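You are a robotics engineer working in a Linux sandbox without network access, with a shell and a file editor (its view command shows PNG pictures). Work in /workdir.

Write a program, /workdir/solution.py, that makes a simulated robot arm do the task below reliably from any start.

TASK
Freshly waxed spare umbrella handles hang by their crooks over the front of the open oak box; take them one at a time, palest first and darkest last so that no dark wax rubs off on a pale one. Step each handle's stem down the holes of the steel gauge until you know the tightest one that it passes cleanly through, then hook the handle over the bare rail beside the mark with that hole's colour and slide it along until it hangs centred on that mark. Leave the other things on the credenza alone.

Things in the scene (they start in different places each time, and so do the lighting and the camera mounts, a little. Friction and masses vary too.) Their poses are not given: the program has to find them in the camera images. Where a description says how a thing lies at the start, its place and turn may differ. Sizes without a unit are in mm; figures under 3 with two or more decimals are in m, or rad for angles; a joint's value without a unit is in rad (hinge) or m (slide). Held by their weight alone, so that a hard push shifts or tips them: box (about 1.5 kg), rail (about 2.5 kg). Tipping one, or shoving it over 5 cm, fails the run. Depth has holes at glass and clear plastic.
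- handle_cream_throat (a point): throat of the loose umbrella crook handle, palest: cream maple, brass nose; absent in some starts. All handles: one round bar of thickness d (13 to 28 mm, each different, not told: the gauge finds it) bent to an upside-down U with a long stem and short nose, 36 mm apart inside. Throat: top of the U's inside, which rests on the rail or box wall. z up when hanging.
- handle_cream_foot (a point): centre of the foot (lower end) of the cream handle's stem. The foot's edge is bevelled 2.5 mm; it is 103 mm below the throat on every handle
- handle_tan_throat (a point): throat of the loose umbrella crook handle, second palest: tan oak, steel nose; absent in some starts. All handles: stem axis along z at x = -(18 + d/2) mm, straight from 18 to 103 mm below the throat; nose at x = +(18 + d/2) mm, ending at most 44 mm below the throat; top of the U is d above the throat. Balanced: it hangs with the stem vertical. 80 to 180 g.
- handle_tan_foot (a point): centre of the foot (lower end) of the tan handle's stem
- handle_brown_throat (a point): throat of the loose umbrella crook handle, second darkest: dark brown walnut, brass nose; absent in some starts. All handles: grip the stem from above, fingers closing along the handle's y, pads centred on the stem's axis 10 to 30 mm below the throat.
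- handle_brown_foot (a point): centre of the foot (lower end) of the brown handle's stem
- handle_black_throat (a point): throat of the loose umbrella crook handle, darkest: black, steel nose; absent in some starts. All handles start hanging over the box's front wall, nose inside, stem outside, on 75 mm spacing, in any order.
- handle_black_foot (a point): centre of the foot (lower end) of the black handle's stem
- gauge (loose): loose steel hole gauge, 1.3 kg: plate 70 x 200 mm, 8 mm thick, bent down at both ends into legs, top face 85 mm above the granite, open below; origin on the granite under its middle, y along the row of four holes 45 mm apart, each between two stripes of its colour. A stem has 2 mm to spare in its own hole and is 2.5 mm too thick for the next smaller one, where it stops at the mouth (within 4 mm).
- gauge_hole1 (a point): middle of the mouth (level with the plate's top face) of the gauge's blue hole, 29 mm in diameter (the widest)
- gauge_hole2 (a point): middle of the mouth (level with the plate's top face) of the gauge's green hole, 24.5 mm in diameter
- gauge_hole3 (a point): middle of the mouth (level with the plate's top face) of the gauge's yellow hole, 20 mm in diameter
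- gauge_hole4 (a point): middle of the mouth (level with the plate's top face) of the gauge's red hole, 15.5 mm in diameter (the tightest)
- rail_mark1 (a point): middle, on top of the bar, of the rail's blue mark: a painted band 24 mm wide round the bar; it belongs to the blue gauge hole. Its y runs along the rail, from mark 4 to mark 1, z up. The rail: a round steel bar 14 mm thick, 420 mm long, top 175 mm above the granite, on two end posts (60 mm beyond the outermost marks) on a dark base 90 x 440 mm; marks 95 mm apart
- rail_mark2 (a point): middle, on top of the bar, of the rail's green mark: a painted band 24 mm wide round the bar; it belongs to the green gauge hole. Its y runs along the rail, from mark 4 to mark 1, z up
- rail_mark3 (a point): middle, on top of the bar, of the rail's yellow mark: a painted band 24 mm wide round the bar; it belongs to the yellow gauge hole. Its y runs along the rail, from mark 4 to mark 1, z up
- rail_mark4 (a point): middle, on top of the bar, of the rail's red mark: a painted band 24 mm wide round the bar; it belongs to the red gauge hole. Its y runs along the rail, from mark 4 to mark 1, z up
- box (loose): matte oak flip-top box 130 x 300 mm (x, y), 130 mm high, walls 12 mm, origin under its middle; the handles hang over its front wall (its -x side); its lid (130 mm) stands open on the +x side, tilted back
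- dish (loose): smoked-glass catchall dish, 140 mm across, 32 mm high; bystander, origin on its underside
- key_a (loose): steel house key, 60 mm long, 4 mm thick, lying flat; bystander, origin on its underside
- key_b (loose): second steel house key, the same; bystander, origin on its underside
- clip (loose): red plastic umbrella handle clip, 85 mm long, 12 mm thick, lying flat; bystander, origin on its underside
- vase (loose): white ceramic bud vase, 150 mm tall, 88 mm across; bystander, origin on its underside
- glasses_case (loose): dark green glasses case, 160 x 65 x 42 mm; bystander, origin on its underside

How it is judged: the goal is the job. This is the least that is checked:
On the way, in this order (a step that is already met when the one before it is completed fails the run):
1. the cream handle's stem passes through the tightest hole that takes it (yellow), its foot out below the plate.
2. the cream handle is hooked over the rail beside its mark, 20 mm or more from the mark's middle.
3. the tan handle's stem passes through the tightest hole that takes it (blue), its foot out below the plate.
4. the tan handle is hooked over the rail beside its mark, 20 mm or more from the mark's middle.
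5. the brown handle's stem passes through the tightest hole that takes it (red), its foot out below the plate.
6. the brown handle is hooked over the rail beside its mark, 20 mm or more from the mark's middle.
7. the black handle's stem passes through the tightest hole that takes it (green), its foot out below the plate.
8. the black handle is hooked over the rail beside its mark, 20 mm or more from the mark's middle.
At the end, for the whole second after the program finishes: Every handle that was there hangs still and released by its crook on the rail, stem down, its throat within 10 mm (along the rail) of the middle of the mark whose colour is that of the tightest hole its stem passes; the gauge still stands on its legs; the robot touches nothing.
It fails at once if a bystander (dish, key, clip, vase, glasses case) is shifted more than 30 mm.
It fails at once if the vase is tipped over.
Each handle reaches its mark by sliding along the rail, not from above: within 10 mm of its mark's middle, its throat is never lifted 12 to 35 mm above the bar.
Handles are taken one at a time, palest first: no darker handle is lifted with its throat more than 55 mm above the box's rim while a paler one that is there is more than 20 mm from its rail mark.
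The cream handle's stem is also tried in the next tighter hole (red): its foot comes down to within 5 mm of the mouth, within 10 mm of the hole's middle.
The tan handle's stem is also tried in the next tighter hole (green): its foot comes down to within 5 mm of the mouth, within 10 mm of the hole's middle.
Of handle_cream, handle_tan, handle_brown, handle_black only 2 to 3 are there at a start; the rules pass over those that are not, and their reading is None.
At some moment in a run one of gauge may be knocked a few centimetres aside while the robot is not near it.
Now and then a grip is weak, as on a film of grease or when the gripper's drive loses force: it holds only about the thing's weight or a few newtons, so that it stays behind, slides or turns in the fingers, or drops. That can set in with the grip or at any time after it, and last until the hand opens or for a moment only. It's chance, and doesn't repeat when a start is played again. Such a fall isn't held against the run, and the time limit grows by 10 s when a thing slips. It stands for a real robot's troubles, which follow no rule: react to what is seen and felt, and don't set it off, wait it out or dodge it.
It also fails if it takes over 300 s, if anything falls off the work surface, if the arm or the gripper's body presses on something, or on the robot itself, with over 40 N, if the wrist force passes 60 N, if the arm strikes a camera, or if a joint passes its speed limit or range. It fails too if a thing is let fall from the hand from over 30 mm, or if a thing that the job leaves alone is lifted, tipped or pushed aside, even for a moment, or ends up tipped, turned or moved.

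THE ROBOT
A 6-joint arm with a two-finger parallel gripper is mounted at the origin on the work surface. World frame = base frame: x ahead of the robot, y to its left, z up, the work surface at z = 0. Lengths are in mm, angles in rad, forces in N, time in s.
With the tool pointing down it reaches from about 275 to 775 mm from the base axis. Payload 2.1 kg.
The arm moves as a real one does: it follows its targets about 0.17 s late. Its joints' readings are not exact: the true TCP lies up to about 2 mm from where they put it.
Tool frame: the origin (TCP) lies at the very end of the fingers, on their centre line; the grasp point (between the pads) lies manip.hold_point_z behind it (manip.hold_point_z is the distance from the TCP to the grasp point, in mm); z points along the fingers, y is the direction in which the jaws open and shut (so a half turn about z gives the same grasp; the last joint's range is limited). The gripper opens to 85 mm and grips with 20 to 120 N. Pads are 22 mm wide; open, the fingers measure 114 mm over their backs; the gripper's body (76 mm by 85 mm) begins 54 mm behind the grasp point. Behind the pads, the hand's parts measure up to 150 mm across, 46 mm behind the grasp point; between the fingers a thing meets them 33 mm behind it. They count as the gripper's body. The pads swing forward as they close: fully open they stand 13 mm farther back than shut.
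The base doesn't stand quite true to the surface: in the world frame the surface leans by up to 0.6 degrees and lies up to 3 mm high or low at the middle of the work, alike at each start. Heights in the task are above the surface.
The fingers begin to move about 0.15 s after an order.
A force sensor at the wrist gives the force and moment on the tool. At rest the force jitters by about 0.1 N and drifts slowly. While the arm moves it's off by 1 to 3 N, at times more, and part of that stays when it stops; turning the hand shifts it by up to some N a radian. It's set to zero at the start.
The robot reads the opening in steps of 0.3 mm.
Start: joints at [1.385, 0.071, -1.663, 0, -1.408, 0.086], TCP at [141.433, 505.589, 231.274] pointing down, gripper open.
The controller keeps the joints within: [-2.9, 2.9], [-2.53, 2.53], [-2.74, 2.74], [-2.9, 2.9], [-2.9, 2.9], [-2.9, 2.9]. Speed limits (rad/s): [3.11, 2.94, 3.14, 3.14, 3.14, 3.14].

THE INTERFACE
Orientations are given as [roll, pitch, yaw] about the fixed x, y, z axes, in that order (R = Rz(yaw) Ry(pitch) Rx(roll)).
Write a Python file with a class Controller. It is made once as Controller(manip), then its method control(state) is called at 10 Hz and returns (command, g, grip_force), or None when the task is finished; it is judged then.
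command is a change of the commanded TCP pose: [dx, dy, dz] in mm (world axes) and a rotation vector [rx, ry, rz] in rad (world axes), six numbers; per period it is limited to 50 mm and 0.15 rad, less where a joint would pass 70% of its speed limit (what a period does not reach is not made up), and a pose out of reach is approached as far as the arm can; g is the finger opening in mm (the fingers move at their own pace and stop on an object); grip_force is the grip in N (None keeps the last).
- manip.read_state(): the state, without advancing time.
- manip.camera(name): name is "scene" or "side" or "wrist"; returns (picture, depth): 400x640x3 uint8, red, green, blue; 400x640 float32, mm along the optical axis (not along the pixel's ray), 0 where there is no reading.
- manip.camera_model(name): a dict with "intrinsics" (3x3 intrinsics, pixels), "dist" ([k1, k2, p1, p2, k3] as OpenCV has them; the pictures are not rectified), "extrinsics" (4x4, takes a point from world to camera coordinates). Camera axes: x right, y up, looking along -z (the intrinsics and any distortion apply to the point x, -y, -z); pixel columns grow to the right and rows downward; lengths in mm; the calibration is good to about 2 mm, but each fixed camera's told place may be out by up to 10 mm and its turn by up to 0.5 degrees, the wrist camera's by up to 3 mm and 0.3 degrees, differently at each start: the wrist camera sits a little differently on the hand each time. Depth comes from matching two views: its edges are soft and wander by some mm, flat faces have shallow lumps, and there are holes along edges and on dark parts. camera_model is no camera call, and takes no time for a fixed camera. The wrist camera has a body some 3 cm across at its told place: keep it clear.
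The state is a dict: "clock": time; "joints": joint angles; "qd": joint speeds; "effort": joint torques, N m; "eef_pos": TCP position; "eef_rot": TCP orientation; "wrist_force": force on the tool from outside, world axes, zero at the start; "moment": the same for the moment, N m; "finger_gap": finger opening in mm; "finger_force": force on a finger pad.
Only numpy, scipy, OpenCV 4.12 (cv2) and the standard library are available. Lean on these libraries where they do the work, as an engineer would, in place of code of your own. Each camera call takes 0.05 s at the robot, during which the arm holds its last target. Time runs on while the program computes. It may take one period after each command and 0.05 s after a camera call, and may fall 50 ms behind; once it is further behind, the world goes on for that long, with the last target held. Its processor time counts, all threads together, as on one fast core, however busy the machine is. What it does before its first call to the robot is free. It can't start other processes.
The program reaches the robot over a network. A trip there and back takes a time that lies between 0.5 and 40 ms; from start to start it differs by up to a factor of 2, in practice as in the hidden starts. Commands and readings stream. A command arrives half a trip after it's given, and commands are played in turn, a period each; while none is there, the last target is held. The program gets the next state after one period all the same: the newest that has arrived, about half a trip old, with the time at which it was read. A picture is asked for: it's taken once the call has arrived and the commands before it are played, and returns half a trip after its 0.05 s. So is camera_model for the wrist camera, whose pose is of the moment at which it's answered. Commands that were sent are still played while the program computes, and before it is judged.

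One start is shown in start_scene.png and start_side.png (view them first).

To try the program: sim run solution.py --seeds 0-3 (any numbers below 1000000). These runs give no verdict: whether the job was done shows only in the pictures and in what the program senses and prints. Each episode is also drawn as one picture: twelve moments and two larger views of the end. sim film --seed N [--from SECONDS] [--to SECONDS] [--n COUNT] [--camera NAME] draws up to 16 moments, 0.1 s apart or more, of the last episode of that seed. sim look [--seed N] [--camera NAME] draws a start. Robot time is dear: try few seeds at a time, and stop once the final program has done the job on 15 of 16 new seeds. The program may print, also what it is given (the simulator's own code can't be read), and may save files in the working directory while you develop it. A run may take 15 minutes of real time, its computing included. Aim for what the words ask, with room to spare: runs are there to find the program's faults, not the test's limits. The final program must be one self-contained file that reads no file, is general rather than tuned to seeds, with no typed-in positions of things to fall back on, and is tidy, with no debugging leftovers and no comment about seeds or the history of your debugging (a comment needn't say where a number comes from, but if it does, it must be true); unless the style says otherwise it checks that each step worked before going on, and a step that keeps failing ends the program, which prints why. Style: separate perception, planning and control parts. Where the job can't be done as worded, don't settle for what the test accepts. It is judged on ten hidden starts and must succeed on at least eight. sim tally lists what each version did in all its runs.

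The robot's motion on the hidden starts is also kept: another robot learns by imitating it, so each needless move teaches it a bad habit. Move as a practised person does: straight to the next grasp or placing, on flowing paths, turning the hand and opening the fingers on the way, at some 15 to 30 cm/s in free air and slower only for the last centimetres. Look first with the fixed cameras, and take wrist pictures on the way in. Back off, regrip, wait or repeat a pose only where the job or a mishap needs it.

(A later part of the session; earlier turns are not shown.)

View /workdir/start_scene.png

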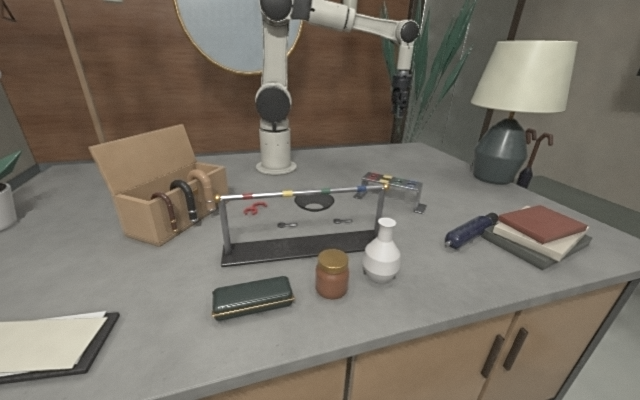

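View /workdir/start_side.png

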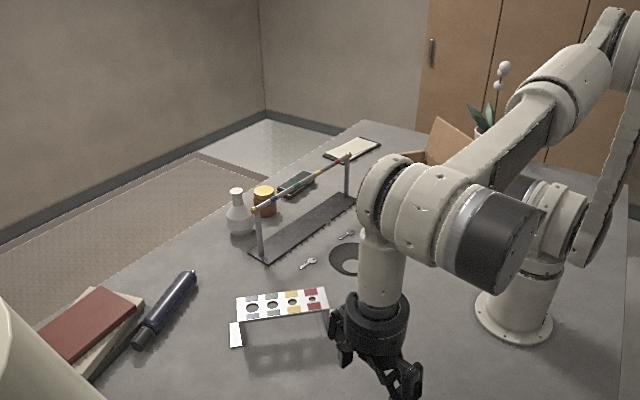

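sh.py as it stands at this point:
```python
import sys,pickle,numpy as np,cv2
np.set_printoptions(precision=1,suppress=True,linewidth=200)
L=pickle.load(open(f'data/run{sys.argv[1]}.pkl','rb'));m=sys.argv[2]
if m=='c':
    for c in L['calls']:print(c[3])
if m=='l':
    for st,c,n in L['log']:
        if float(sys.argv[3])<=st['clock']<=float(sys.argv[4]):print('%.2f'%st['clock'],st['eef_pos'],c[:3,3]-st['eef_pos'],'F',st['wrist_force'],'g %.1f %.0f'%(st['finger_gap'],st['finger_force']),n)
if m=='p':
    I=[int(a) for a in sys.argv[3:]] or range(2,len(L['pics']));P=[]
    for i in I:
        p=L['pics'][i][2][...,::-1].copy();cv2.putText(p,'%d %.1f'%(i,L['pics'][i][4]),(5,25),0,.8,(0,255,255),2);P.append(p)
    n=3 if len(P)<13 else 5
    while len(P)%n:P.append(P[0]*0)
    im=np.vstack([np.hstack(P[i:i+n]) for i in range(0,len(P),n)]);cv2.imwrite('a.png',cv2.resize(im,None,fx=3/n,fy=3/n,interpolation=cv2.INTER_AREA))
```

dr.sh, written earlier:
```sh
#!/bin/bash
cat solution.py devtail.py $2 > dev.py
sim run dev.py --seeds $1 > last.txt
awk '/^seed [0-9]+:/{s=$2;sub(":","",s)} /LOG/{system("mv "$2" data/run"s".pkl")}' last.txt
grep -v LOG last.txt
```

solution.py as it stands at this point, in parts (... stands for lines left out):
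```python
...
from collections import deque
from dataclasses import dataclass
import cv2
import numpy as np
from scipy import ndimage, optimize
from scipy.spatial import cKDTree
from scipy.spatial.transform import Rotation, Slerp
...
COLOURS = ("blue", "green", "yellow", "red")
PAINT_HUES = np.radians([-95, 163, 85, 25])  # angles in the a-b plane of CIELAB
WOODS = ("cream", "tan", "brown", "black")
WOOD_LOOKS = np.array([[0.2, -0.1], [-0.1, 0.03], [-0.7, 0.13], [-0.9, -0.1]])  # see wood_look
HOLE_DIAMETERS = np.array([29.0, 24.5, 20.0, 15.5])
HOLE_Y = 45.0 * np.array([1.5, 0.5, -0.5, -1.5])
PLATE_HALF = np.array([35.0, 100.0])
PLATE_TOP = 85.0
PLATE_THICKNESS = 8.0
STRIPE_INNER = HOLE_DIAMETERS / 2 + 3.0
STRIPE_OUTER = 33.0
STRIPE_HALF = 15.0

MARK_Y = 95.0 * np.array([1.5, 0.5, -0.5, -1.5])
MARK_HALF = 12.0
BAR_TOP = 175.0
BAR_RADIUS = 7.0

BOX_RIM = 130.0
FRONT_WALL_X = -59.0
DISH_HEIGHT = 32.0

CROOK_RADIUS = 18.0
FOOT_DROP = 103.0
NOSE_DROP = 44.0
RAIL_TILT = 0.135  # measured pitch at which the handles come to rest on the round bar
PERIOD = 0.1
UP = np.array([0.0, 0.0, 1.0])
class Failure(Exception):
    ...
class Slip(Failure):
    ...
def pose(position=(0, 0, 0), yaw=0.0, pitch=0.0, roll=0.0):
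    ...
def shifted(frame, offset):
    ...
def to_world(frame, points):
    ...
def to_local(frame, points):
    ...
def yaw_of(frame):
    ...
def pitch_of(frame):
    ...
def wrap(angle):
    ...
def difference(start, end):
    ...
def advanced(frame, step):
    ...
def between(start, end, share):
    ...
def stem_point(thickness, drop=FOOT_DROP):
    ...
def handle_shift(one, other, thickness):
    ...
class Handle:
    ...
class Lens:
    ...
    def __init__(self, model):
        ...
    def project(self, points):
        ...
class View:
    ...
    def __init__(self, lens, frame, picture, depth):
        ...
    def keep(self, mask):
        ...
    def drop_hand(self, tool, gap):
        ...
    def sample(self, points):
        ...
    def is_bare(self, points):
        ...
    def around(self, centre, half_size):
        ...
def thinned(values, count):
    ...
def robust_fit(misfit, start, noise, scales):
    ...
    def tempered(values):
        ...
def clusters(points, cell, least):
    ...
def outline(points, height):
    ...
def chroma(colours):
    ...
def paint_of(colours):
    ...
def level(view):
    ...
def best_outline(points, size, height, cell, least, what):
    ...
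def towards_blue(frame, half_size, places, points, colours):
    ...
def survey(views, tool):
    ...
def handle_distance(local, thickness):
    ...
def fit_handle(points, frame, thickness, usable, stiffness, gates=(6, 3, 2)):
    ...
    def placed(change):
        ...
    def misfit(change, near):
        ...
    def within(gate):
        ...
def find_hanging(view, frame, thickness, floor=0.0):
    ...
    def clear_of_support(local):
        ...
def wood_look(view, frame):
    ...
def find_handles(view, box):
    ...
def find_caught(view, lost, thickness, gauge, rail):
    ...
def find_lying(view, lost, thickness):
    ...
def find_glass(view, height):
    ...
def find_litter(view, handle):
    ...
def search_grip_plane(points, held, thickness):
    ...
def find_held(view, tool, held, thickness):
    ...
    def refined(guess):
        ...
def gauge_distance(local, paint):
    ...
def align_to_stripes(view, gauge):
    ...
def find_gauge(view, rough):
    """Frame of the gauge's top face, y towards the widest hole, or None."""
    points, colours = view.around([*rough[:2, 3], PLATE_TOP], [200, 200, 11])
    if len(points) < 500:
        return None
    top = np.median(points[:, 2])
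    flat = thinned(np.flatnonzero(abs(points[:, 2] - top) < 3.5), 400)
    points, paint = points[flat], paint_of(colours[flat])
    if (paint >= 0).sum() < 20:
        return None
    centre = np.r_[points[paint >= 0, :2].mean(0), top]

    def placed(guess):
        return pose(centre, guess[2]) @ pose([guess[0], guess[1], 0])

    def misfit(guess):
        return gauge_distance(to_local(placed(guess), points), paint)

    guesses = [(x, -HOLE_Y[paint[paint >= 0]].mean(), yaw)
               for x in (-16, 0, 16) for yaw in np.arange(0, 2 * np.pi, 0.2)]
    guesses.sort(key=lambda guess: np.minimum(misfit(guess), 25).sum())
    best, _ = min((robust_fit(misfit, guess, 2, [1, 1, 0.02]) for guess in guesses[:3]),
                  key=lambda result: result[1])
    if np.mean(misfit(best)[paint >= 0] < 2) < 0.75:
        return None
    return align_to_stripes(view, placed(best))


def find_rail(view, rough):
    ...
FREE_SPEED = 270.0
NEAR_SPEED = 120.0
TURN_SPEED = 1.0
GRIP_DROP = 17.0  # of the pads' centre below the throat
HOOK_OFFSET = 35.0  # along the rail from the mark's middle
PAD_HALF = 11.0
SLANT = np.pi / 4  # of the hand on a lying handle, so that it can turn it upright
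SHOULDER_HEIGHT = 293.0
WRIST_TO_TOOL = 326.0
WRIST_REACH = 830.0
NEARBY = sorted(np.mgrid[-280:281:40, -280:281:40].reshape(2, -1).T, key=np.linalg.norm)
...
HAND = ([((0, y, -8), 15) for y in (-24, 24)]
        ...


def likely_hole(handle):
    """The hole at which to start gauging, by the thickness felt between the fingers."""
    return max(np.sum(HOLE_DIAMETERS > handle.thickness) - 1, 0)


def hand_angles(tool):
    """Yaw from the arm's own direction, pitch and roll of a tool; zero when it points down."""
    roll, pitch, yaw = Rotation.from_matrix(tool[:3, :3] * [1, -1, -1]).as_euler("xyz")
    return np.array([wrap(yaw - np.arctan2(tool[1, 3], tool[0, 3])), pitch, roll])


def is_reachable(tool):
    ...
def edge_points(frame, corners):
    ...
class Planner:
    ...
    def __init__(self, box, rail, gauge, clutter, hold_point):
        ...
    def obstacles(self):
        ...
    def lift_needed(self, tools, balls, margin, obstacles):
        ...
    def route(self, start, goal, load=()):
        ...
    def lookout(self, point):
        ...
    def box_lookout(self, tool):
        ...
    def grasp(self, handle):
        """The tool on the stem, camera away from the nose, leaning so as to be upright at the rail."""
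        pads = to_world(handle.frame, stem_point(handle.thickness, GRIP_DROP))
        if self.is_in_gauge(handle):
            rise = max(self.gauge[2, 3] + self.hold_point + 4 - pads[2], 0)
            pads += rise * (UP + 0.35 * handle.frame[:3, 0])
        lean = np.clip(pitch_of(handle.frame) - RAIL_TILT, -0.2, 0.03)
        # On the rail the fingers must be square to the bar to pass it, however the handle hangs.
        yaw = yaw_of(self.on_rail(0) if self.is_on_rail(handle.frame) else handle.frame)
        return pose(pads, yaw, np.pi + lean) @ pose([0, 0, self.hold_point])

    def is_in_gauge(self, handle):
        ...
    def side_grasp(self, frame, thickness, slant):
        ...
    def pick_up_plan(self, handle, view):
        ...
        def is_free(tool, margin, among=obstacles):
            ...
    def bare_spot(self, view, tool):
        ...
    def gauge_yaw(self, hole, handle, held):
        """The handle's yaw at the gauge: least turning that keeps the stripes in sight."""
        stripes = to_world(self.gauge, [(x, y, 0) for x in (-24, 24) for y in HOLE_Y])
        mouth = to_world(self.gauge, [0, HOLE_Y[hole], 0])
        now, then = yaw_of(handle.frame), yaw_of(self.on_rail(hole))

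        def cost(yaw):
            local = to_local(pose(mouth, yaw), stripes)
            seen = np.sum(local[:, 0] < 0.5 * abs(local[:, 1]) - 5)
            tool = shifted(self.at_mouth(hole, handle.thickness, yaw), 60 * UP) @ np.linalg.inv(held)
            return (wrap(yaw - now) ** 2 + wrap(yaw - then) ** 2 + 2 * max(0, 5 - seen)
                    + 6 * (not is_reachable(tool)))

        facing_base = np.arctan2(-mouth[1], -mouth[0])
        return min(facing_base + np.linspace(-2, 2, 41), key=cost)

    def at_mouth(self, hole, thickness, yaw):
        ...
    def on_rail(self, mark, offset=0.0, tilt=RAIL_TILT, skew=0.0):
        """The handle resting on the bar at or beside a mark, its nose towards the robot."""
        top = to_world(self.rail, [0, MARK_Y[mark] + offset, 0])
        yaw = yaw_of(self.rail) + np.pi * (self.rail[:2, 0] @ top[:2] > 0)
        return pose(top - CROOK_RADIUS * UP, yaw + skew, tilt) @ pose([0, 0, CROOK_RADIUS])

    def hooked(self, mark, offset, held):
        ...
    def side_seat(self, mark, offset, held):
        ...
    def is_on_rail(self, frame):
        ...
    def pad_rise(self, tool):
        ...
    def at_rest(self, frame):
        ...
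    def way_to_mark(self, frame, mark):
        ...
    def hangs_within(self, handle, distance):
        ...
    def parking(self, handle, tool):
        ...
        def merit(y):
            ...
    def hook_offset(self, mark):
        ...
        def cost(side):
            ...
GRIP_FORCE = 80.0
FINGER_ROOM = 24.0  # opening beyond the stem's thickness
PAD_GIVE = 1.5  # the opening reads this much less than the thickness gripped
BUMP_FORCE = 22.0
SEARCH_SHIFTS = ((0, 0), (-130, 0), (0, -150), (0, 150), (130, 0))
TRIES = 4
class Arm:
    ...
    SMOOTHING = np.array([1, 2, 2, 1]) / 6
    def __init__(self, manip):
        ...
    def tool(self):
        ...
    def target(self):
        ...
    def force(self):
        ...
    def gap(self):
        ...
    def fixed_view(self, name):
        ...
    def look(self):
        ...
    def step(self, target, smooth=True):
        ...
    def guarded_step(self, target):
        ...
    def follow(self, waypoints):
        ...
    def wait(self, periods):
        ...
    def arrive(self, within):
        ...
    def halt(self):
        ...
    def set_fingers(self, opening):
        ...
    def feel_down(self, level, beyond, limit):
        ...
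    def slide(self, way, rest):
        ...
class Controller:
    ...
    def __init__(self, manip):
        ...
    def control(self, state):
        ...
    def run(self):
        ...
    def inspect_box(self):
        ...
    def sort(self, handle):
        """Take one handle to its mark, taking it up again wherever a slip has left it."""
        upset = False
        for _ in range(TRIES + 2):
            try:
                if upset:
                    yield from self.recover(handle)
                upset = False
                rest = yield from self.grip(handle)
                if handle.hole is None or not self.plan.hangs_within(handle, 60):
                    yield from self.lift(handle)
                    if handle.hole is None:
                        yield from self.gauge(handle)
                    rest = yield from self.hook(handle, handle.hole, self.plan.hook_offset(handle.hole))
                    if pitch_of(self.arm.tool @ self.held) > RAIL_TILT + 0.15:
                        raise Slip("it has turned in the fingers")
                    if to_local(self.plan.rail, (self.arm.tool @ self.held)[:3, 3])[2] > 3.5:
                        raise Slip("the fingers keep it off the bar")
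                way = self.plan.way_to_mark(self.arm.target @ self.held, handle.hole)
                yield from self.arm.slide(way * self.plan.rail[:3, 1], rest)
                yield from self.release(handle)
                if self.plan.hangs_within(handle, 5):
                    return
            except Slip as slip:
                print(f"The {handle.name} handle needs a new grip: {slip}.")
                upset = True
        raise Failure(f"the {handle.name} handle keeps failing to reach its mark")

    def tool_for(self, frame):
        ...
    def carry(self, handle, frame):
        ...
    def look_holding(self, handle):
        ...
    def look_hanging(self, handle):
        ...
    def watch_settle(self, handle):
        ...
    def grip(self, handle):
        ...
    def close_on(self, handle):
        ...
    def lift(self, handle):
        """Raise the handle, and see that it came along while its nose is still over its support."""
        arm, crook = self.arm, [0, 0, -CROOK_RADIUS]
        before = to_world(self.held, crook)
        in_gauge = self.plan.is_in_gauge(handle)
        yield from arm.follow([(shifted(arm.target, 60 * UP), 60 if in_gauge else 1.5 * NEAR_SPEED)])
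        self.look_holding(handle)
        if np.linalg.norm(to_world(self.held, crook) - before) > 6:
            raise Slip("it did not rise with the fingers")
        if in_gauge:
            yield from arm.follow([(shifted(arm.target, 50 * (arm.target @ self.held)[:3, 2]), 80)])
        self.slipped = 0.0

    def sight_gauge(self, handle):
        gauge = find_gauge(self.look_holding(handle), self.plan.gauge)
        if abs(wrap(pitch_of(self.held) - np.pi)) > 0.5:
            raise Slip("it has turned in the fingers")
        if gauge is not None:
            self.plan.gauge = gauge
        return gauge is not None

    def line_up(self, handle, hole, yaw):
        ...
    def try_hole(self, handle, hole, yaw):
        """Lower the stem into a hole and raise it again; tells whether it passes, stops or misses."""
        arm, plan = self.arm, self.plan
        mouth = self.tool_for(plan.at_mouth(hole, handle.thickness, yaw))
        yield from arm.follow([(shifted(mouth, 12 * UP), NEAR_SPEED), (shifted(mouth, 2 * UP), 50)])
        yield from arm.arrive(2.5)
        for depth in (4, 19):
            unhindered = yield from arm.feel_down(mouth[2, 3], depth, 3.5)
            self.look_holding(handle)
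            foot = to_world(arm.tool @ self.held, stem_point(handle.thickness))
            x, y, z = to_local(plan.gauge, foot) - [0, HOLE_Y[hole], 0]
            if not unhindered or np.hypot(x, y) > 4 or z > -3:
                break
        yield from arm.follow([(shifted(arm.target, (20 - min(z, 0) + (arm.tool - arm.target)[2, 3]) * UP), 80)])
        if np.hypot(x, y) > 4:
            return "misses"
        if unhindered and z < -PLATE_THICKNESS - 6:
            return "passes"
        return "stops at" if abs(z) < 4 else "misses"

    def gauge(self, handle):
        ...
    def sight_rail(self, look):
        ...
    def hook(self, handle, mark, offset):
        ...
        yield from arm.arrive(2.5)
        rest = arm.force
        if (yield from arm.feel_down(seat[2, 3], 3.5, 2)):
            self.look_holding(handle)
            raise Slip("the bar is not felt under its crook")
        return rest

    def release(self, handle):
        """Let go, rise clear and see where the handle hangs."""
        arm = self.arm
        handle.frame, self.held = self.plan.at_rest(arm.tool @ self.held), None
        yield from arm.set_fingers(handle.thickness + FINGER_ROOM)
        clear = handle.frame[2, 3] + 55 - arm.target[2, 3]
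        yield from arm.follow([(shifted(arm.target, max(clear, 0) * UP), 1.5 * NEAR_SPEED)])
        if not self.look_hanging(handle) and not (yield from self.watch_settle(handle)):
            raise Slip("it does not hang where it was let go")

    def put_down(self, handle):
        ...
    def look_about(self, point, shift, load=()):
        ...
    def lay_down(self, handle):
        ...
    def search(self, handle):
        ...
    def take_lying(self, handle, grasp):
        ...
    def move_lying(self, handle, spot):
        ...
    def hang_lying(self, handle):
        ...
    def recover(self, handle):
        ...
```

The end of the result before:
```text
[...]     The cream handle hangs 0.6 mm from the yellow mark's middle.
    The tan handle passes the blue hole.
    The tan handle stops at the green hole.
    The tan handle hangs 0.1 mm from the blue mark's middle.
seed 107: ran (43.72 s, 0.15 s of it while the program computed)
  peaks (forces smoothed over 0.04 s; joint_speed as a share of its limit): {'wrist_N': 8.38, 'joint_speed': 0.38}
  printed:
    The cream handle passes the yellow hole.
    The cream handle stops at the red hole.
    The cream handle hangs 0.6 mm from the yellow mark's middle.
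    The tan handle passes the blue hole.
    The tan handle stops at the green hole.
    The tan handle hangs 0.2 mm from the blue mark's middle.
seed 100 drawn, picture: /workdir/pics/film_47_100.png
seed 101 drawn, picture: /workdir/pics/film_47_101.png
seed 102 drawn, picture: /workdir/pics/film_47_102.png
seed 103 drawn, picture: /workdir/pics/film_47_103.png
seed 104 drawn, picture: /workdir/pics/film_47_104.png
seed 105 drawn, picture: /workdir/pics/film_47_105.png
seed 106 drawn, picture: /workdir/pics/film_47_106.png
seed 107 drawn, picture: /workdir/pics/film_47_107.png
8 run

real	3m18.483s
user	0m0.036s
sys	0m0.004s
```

```bash
cd /workdir; sim film --seed 104 --from 27 --to 46 --n 16 --camera wrist; python3 sh.py 5 c | cut -c1-100| tail -n +21 | awk '/hanging/{n++; if(n%4!=1)next} {print}' | head -70; ./dr.sh 104; python3 sh.py 104 c
```

View /workdir/pics/part_6_104.png

```text
picture: /workdir/pics/part_6_104.png
29.1 #15 find_held 12ms [-33.7   0.7 -30.  179.9  -7.8 180. ]
29.1 #15 find_gauge 39ms [447.4 224.1  86.8   0.    0.   33.6]
30.9 #16 find_held 112ms [  6.3   1.9  21.1  -1.2 -53.6   0.4]
31.5 #17 find_held 27ms [ -7.2   0.6  29.2  -0.2 -52.    0.5]
41.7 #19 find_hanging 4ms None
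41.7 #19 find_caught 0ms None
41.7 #19 find_lying 625ms [195.2 400.3  18.4  89.9   0.9 -10.4]
41.7 #19 find_glass 4ms (600, 3)
41.7 #19 find_litter 16ms (5.7, (3600, 3))
53.3 #20 find_caught 0ms None
53.3 #20 find_lying 395ms [ 195.3  402.7   19.1   89.5    0.2 -114.1]
53.3 #20 find_glass 0ms (600, 3)
53.3 #20 find_litter 8ms (5.6, (3600, 3))
64.9 #21 find_caught 0ms None
64.9 #21 find_lying 587ms [196.1 445.8  19.4  90.   -0.3 155.3]
64.9 #21 find_glass 0ms (600, 3)
64.9 #21 find_litter 12ms (5.7, (3600, 3))
72.1 #22 find_rail 8ms [683.4 -47.3 173.6   0.3  -0.    4.8]
84.1 #24 find_hanging 8ms ([ 672.8   44.5  176.4   -0.9    7.5 -158.5], 26.5)
88.3 #28 find_held 15ms [ -34.1    9.9  -17.7 -172.9  -24.5  162.2]
88.6 #29 find_held 11ms [ -34.4    8.9  -18.2 -171.8  -24.3  162.2]
90.3 #30 find_hanging 12ms ([ 674.4   50.4  170.9   -1.2    7.5 -174.3], 29.9)
91.4 #34 find_hanging 7ms ([ 667.    49.3  171.3    0.2   32.2 -173.8], 27.2)
92.0 #38 find_hanging 7ms ([ 667.2   49.3  170.5    0.1   33.9 -174.1], 27.6)
92.7 #42 find_hanging 7ms ([ 667.    49.3  171.3   -0.2   34.  -174.1], 26.9)
93.4 #46 find_hanging 11ms ([ 667.4   49.4  171.9    0.1   32.4 -174. ], 26.6)
95.7 #50 find_held 20ms [ -35.2    1.4  -16.2 -179.4  -30.3  178.6]
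97.4 #51 find_held 15ms [ -35.1    1.3  -16.1 -179.4  -30.3  178.5]
97.4 #51 find_gauge 27ms [448.6 223.1  86.5   0.    0.   33.7]
97.6 #52 find_held 8ms [ -35.1    1.3  -16.3 -179.4  -30.3  178.5]
99.3 #53 find_held 15ms [ -34.9    1.3  -16.  -179.3  -30.3  178.5]
99.3 #53 find_rail 8ms [683.4 -46.6 173.7   0.2   0.    4.7]
102.5 #54 find_hanging 20ms ([ 674.3   48.4  170.    -1.7    7.7 -176.2], 30.7)
103.5 #58 find_hanging 12ms ([ 667.4   47.5  171.1   -0.1   32.4 -174.7], 27.2)
104.2 #62 find_hanging 15ms ([ 667.8   47.5  171.3    0.8   34.4 -174.2], 26.7)
104.8 #66 find_hanging 8ms ([ 667.7   47.6  171.4    0.2   33.8 -175.2], 26.7)
105.5 #70 find_hanging 12ms ([ 667.2   47.3  171.5    0.7   32.8 -174.2], 26.8)
106.1 #74 find_hanging 11ms ([ 667.2   47.7  171.3   -0.6   32.4 -175.5], 27.0)
108.3 #77 find_held 11ms [ -35.2    0.6  -16.4 -179.8  -30.1 -180. ]
110.0 #78 find_held 16ms [ -35.     0.8  -16.2  180.   -30.  -180. ]
110.0 #78 find_gauge 40ms [447.6 223.5  86.3   0.    0.   33.7]
110.2 #79 find_held 11ms [ -35.3    0.6  -16.4 -180.   -30.2 -180. ]
111.9 #80 find_held 8ms [ -35.     0.7  -16.2 -179.9  -30.  -180. ]
111.9 #80 find_rail 8ms [683.  -46.4 173.7   0.3   0.    4.7]
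115.5 #82 find_hanging 16ms ([ 674.7   48.8  170.7   -1.9    8.2 -176.7], 30.0)
116.2 #86 find_hanging 7ms ([ 667.4   48.1  170.8   -0.2   37.7 -176. ], 26.8)
116.8 #90 find_hanging 8ms ([ 667.3   48.5  171.3   -0.9   35.8 -176.8], 26.5)
117.5 #94 find_hanging 8ms ([ 667.1   47.9  171.6    0.6   32.2 -175.1], 26.7)
118.2 #98 find_hanging 7ms ([ 667.    48.1  172.    -0.2   31.3 -175.9], 26.5)
118.8 #102 find_hanging 11ms ([ 667.1   47.8  171.6    1.1   32.1 -174.8], 26.8)
119.5 #106 find_hanging 12ms ([ 667.1   48.4  171.9   -0.7   33.2 -176.8], 26.4)
120.0 #110 find_hanging 12ms ([ 667.3   48.1  171.5    0.1   32.9 -175.7], 26.7)
122.0 #111 find_held 16ms [ -35.2    0.5  -15.7 -180.   -31.  -179.6]
123.6 #112 find_held 7ms [ -35.2    0.5  -15.8  180.   -31.  -179.6]
123.6 #112 find_gauge 28ms [448.7 223.1  86.5   0.    0.   33.7]
123.9 #113 find_held 11ms [ -35.4    0.4  -16.  -179.9  -31.  -179.6]
125.5 #114 find_held 16ms [ -35.4    0.5  -16.  -180.   -31.1 -179.6]
125.5 #114 find_rail 12ms [683.8 -46.3 173.7   0.3   0.    4.7]
129.5 #118 find_hanging 19ms ([ 667.6   48.3  172.     0.2   28.9 -176. ], 26.9)
130.2 #122 find_hanging 15ms ([ 667.7   48.4  171.6    0.6   31.1 -176. ], 26.8)
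130.8 #126 find_hanging 7ms ([ 668.    48.2  171.2    0.5   32.  -176.1], 27.1)
131.5 #130 find_hanging 16ms ([ 667.9   48.7  171.7   -0.7   32.5 -177.4], 26.6)
132.0 #134 find_hanging 7ms ([ 667.7   48.1  171.5    0.5   31.8 -175.7], 26.9)
134.4 #138 find_held 15ms [ -35.2    0.   -16.5  179.8  -29.8 -179. ]
136.0 #139 find_held 7ms [ -35.2    0.1  -16.4  179.7  -29.8 -179. ]
136.0 #139 find_gauge 28ms [447.6 223.8  86.3   0.    0.   33.7]
seed 104: ran (60.12 s)
  peaks (forces smoothed over 0.04 s; joint_speed as a share of its limit): {'wrist_N': 8.76, 'joint_speed': 0.4}
  printed:
    The cream handle passes the yellow hole.
    The cream handle stops at the red hole.
    The cream handle hangs 0.4 mm from the yellow mark's middle.
    The tan handle passes the blue hole.
    The tan handle stops at the green hole.
    The tan handle hangs 0.5 mm from the blue mark's middle.
    The brown handle passes the red hole.
    The brown handle hangs 0.5 mm from the red mark's middle.
seed 104 drawn, picture: /workdir/pics/film_48_104.png
1 run
0.0 #1 survey 95ms ([ 478.4 -340.     0.     0.     0.  -109.3], [594.1  96.5 175.    0.    0.    0.9], [483.3 354.6  85.    0.    0.  164.5], (228, 3))
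3.6 #2 find_hanging 7ms ([ 528.3 -312.6  133.2   -0.8   -0.2 -108.4], 26.5)
3.6 #2 find_hanging 8ms ([ 452.4 -285.6  133.9   -0.9    0.8 -108.9], 17.2)
3.6 #2 find_hanging 12ms ([ 593.3 -335.8  134.    -1.4    1.1 -111.8], 11.6)
3.6 #2 find_handles 40ms (cream([ 452.4 -285.6  133.9   -0.9    0.8 -108.9], 17.2), tan([ 528.3 -312.6  133.2   -0.8   -0.2 -108.4], 26.5), brown([ 593.3 -335.8  134.    -1.4    1.1 -111.8], 11.6))
4.1 #3 find_hanging 7ms ([ 453.  -286.4  134.2    0.2    0.8 -108.6], 17.3)
6.1 #4 find_held 12ms [ -28.6   -1.   -29.2 -179.8   -7.2  180. ]
9.0 #5 find_held 8ms [ -28.6   -1.   -29.2 -179.7   -7.1  180. ]
9.0 #5 find_gauge 28ms [487.8 348.8  90.1   0.    0.  163.4]
9.8 #6 find_held 8ms [ -28.7   -1.1  -29.3 -179.6   -7.3  180. ]
9.8 #6 find_gauge 27ms [487.6 349.   90.1   0.    0.  163.6]
11.6 #7 find_held 12ms [ -28.8   -1.1  -29.2 -179.7   -7.3  180. ]
12.3 #8 find_held 7ms [ -28.9   -1.1  -29.4 -179.6   -7.7 -180. ]
15.0 #9 find_held 8ms [ -28.7   -1.2  -29.4 -179.5   -7.2 -180. ]
17.2 #10 find_held 15ms [ -28.7   -1.1  -29.3 -179.6   -7.2 -180. ]
17.2 #10 find_rail 7ms [596.7  90.  177.8   0.2   0.   -0.3]
21.4 #11 find_hanging 11ms ([593.8  42.9 176.8  -0.2  10.1 179. ], 17.5)
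23.0 #12 find_hanging 20ms ([ 529.3 -312.4  132.6   -0.5    0.5 -107.8], 26.8)
25.0 #13 find_held 16ms [ -34.8   -1.   -29.5 -179.8   -7.8 -180. ]
27.5 #14 find_held 15ms [ -34.8   -1.1  -29.6 -179.7   -7.8  180. ]
27.5 #14 find_gauge 39ms [488.4 347.5  90.1   0.    0.  163.4]
28.4 #15 find_held 20ms [ -34.6   -1.1  -29.4 -179.8   -7.5  180. ]
28.4 #15 find_gauge 40ms [487.9 348.7  90.1   0.    0.  163.5]
30.2 #16 find_held 7ms [ -34.7   -1.   -29.5 -179.9   -7.6 -180. ]
30.8 #17 find_held 20ms [ -34.9   -1.1  -29.6 -179.8   -7.9  180. ]
33.6 #18 find_held 20ms [ -34.9   -1.   -29.8 -179.9   -7.7  180. ]
35.2 #19 find_held 16ms [ -34.7   -1.1  -29.5 -179.8   -7.7 -180. ]
35.2 #19 find_rail 7ms [595.9  90.3 178.1   0.2   0.   -0.3]
39.4 #20 find_hanging 20ms ([ 594.8  232.3  178.1    0.1    9.4 -179.6], 26.1)
41.8 #21 find_hanging 20ms ([ 594.7 -334.9  132.6   -1.3    0.5 -111.9], 12.6)
43.7 #22 find_held 23ms [ -27.4   -0.6  -30.1 -179.8   -7.5 -180. ]
47.0 #23 find_held 16ms [ -28.    -1.2  -27.4 -179.4  -12.1  180. ]
47.0 #23 find_gauge 27ms [425.6 386.2  91.4   0.    0.  163.7]
48.4 #24 find_held 8ms [ -28.    -1.6  -27.5 -179.   -12.1  180. ]
48.4 #24 find_gauge 27ms [424.4 387.5  91.1   0.    0.  163.5]
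50.1 #25 find_held 12ms [ -28.    -1.3  -27.6 -179.3  -12.   180. ]
50.8 #26 find_held 15ms [ -28.1   -1.1  -27.4 -179.5  -12.2  180. ]
53.8 #27 find_held 7ms [ -28.    -1.2  -27.4 -179.5  -12.2  180. ]
53.8 #27 find_rail 12ms [597.6  88.8 177.8   0.1  -0.   -0.3]
57.9 #28 find_hanging 20ms ([595.1 -53.2 177.8  -0.5   7.9 178.5], 12.4)
58.5 #29 find_hanging 16ms ([595.  -53.6 177.6  -0.3   7.6 179.2], 12.9)
58.7 #30 find_hanging 12ms ([594.8 -53.6 177.4  -0.3   7.6 179.1], 13.2)
58.8 #31 find_hanging 7ms ([594.7 -53.5 177.4  -0.6   7.9 178.8], 13.0)
```

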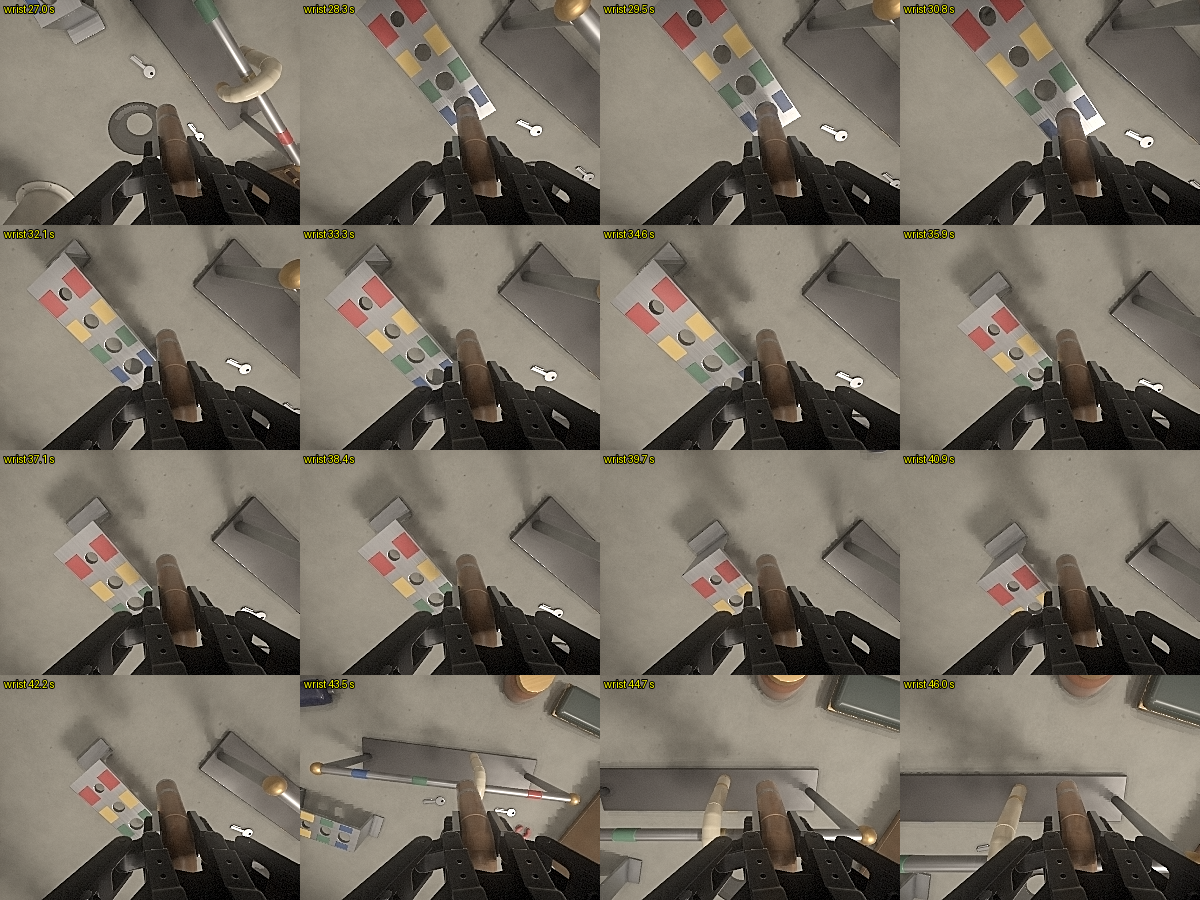

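```bash
cd /workdir; cat edh.py - > ed11.py <<'E'
rep('''    centre = np.r_[points[paint >= 0, :2].mean(0), top]
''','''    if np.mean(gauge_distance(to_local(rough, points), paint)[paint >= 0] < 1) > 0.97:
        return align_to_stripes(view, shifted(rough, (top - rough[2, 3]) * UP))
    centre = np.r_[points[paint >= 0, :2].mean(0), top]
''')
rep('''            self.look_holding(handle)
            foot =''','''            seen = self.sight_gauge(handle)  # it may have been knocked since the last picture
            foot =''')
rep('''            if not unhindered or np.hypot(x, y) > 4 or z > -3:''','''            centred = seen and np.hypot(x, y) < 4
            if not (unhindered and centred and z < -3):''')
rep("        if np.hypot(x, y) > 4:\n","        if not centred:\n")
rep('''            local = to_local(pose(mouth, yaw), stripes)
            seen = np.sum(local[:, 0] < 0.5 * abs(local[:, 1]) - 5)
''','''            local = np.array([to_local(pose(place, yaw), stripes) for place in (mouth, tighter)])
            seen = np.min(np.sum(local[..., 0] < 0.5 * abs(local[..., 1]) - 5, axis=1) + [0, 1])
''')
rep('''        mouth = to_world(self.gauge, [0, HOLE_Y[hole], 0])
        now''','''        mouth, tighter = to_world(self.gauge, [(0, HOLE_Y[k], 0) for k in (hole, min(hole + 1, 3))])
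        now''')
rep('''        return pose(top - CROOK_RADIUS * UP, yaw + skew, tilt) @ pose([0, 0, CROOK_RADIUS])''','''        resting = pose((BAR_RADIUS - CROOK_RADIUS) * UP, pitch=RAIL_TILT) @ pose(CROOK_RADIUS * UP)
        return pose(top - BAR_RADIUS * UP, yaw + skew, tilt - RAIL_TILT) @ resting''')
rep("RAIL_TILT, -0.2, 0.03)\n","RAIL_TILT, -0.2, 0.45)\n        pads -= 8 * max(lean, 0) * handle.frame[:3, 0]  # a tilted handle has the bar nearer its stem\n")
rep('''        return pose(pads, yaw, np.pi + lean) @ pose([0, 0, self.hold_point])
''','''        tools = [pose(pads, yaw, np.pi + lean + extra) @ pose([0, 0, self.hold_point])
                 for extra in (0, 0.1, 0.2, 0.3)]
        return next((tool for tool in tools if self.clears_posts(tool)), tools[-1])

    def clears_posts(self, tool):
        """Whether the hand's knuckles are clear of the rail's ends, which may be close to the box."""
        x, y, z = to_local(tool, to_world(self.rail, [(0, end * POST_Y, -BAR_RADIUS) for end in (-1, 1)])).T
        return not np.any((abs(x) < 40) & (abs(y) < 95) & (z < -50))
''')
rep("BAR_TOP = 175.0\n","POST_Y = MARK_Y[0] + 60.0\nBAR_TOP = 175.0\n")
rep('''                        raise Slip("the fingers keep it off the bar")
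''','''                        raise Slip("the fingers keep it off the bar")
                elif not is_stem_down(handle.frame):
                    rest = yield from self.straighten(handle)
''')
rep("if pitch_of(self.arm.tool @ self.held) > RAIL_TILT + 0.15:","if not is_stem_down(self.arm.tool @ self.held):")
rep("if self.plan.hangs_within(handle, 5):","if self.plan.hangs_within(handle, 5) and is_stem_down(handle.frame):")
rep("def hand_angles",'''def is_stem_down(frame):
    return abs(pitch_of(frame) - RAIL_TILT) < 0.17


def hand_angles''')
rep("    def release(self",'''    def straighten(self, handle):
        """Set a tilted handle upright without unhooking it; gives the force felt off the bar."""
        arm, plan = self.arm, self.plan
        seat = self.tool_for(plan.hooked(handle.hole, -plan.way_to_mark(handle.frame, handle.hole), self.held))
        yield from arm.follow([(shifted(arm.target, 5 * UP), 25), (shifted(seat, 5 * UP), 25)])
        yield from arm.arrive(1.5)
        rest = arm.force
        yield from arm.feel_down(seat[2, 3], 3.5, 2)
        return rest

    def release(self''')
open('solution.py','w').write(s)
E
python3 ed11.py; cat > t9.py <<'E'
exec(open('h.py').read())
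for s in sys.argv[1:]:
    L=load(s);g=None;out=[]
    for n,i,a,t in L['calls']:
        if n=='survey':g=survey([vw(L,0),vw(L,1)],pose([141,505,231]))[2]
        if n=='find_held' and np.linalg.norm((a[0]-g)[:2,3])<130 and a[0][2,3]<200:
            v=vw(L,i);v.drop_hand(a[0],a[2]-1.5);t=time.time();r=find_gauge(v,g);t=int((time.time()-t)*1e3)
            if r is None:out.append(None);continue
            g=r;f=to_local(g,to_world(a[0]@a[1],stem_point(a[2])));f[1]=f[1]%45-22.5;out.append(_f((f,t)))
    print(s,*out)
E
python3 t9.py 6 7 8 9 10 11 12 104
```

```text
6 ([ 0.4 -0.5 16. ], 31) ([  0.    0.2 -12.3], 6) ([ 0.  -0.2 -3.2], 5) ([ 0.1 -0.4 15.6], 6) ([  0.2   0.1 -12.4], 5) ([ 0.6 -0.3 15.1], 5) ([  0.3   0.1 -12.4], 6) ([ 0.2 -0.2 -2.4], 6)
7 ([ 0.8 -2.1 14.5], 50) ([  0.   -0.1 -12.3], 9) ([-0.2 -0.3 -2.9], 9) ([-0.3 -0.7 14.9], 45) ([  0.1  -0.1 -12.3], 10) ([-0.1 -0.2 -2.6], 10) ([-0.3  0.  16.1], 10) ([  0.   -0.  -12.2], 9) ([-0.  -0.3 -2.5], 9)
8 ([-0.4 -3.6 14.6], 58) ([  0.   -0.  -12.4], 10) ([-0.4 -0.7 -2.5], 8) ([-0.9 -1.1 15.8], 11) ([ -0.   -0.2 -12.4], 9) ([-0.2 -0.3 -2.3], 10)
9 ([ 1.6  3.4 15.3], 42) ([  0.2   0.1 -12.2], 8) ([ 0.4  0.1 -3. ], 8) ([ 1.2  0.7 15.4], 40) ([  0.    0.2 -12.2], 8) ([ 1.5  2.7 16.3], 7) ([  0.1   0.3 -12.3], 7) ([ 0.4  0.  -3.2], 7)
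10 ([-0.1  0.1 14.9], 51) ([  0.    0.3 -12.2], 8) ([ 0.   0.6 -2.9], 8) ([ 0.4  0.5 16.2], 48) ([ -0.1   0.1 -12.2], 7) ([-1.4  1.9 16.3], 7) ([  0.    0.2 -12.3], 7) ([-0.4  0.5 -2.4], 8)
11 ([ 3.2 -2.4 15.2], 48) ([  0.4  -0.1 -12.3], 8) ([ 3.5 -1.2 15.6], 8) ([ -0.   -0.1 -12.2], 9) ([-0.1 -0.6 -3. ], 8)
12 ([-0.3  0.9 15.2], 33) ([ -0.3  -0.2 -12.4], 5) ([ 33.1 -12.3  -0.1], 31) ([-1.   1.  16.2], 6) ([ -0.2  -0.1 -12.3], 8) ([-2.9  0.2 14.5], 8) ([ -0.3  -0.1 -12.2], 8) ([-0.8  0.  -1.6], 8)
104 ([-0.5 -0.  15.5], 28) ([-0.1 -0.3 -4.4], 6) ([  0.1  -0.3 -21. ], 6) ([-0.6 -0.3 -2.9], 6) ([-1.3  1.3 16.2], 6) ([-0.4 -0.3 -4.3], 6) ([ -0.2  -0.3 -20.8], 6) ([-0.2 -0.4 -2.9], 6) ([-1.5  0.9 15.1], 28) ([-0.1 -0.2 -4.4], 6) ([  0.1  -0.4 -21. ], 6)
```

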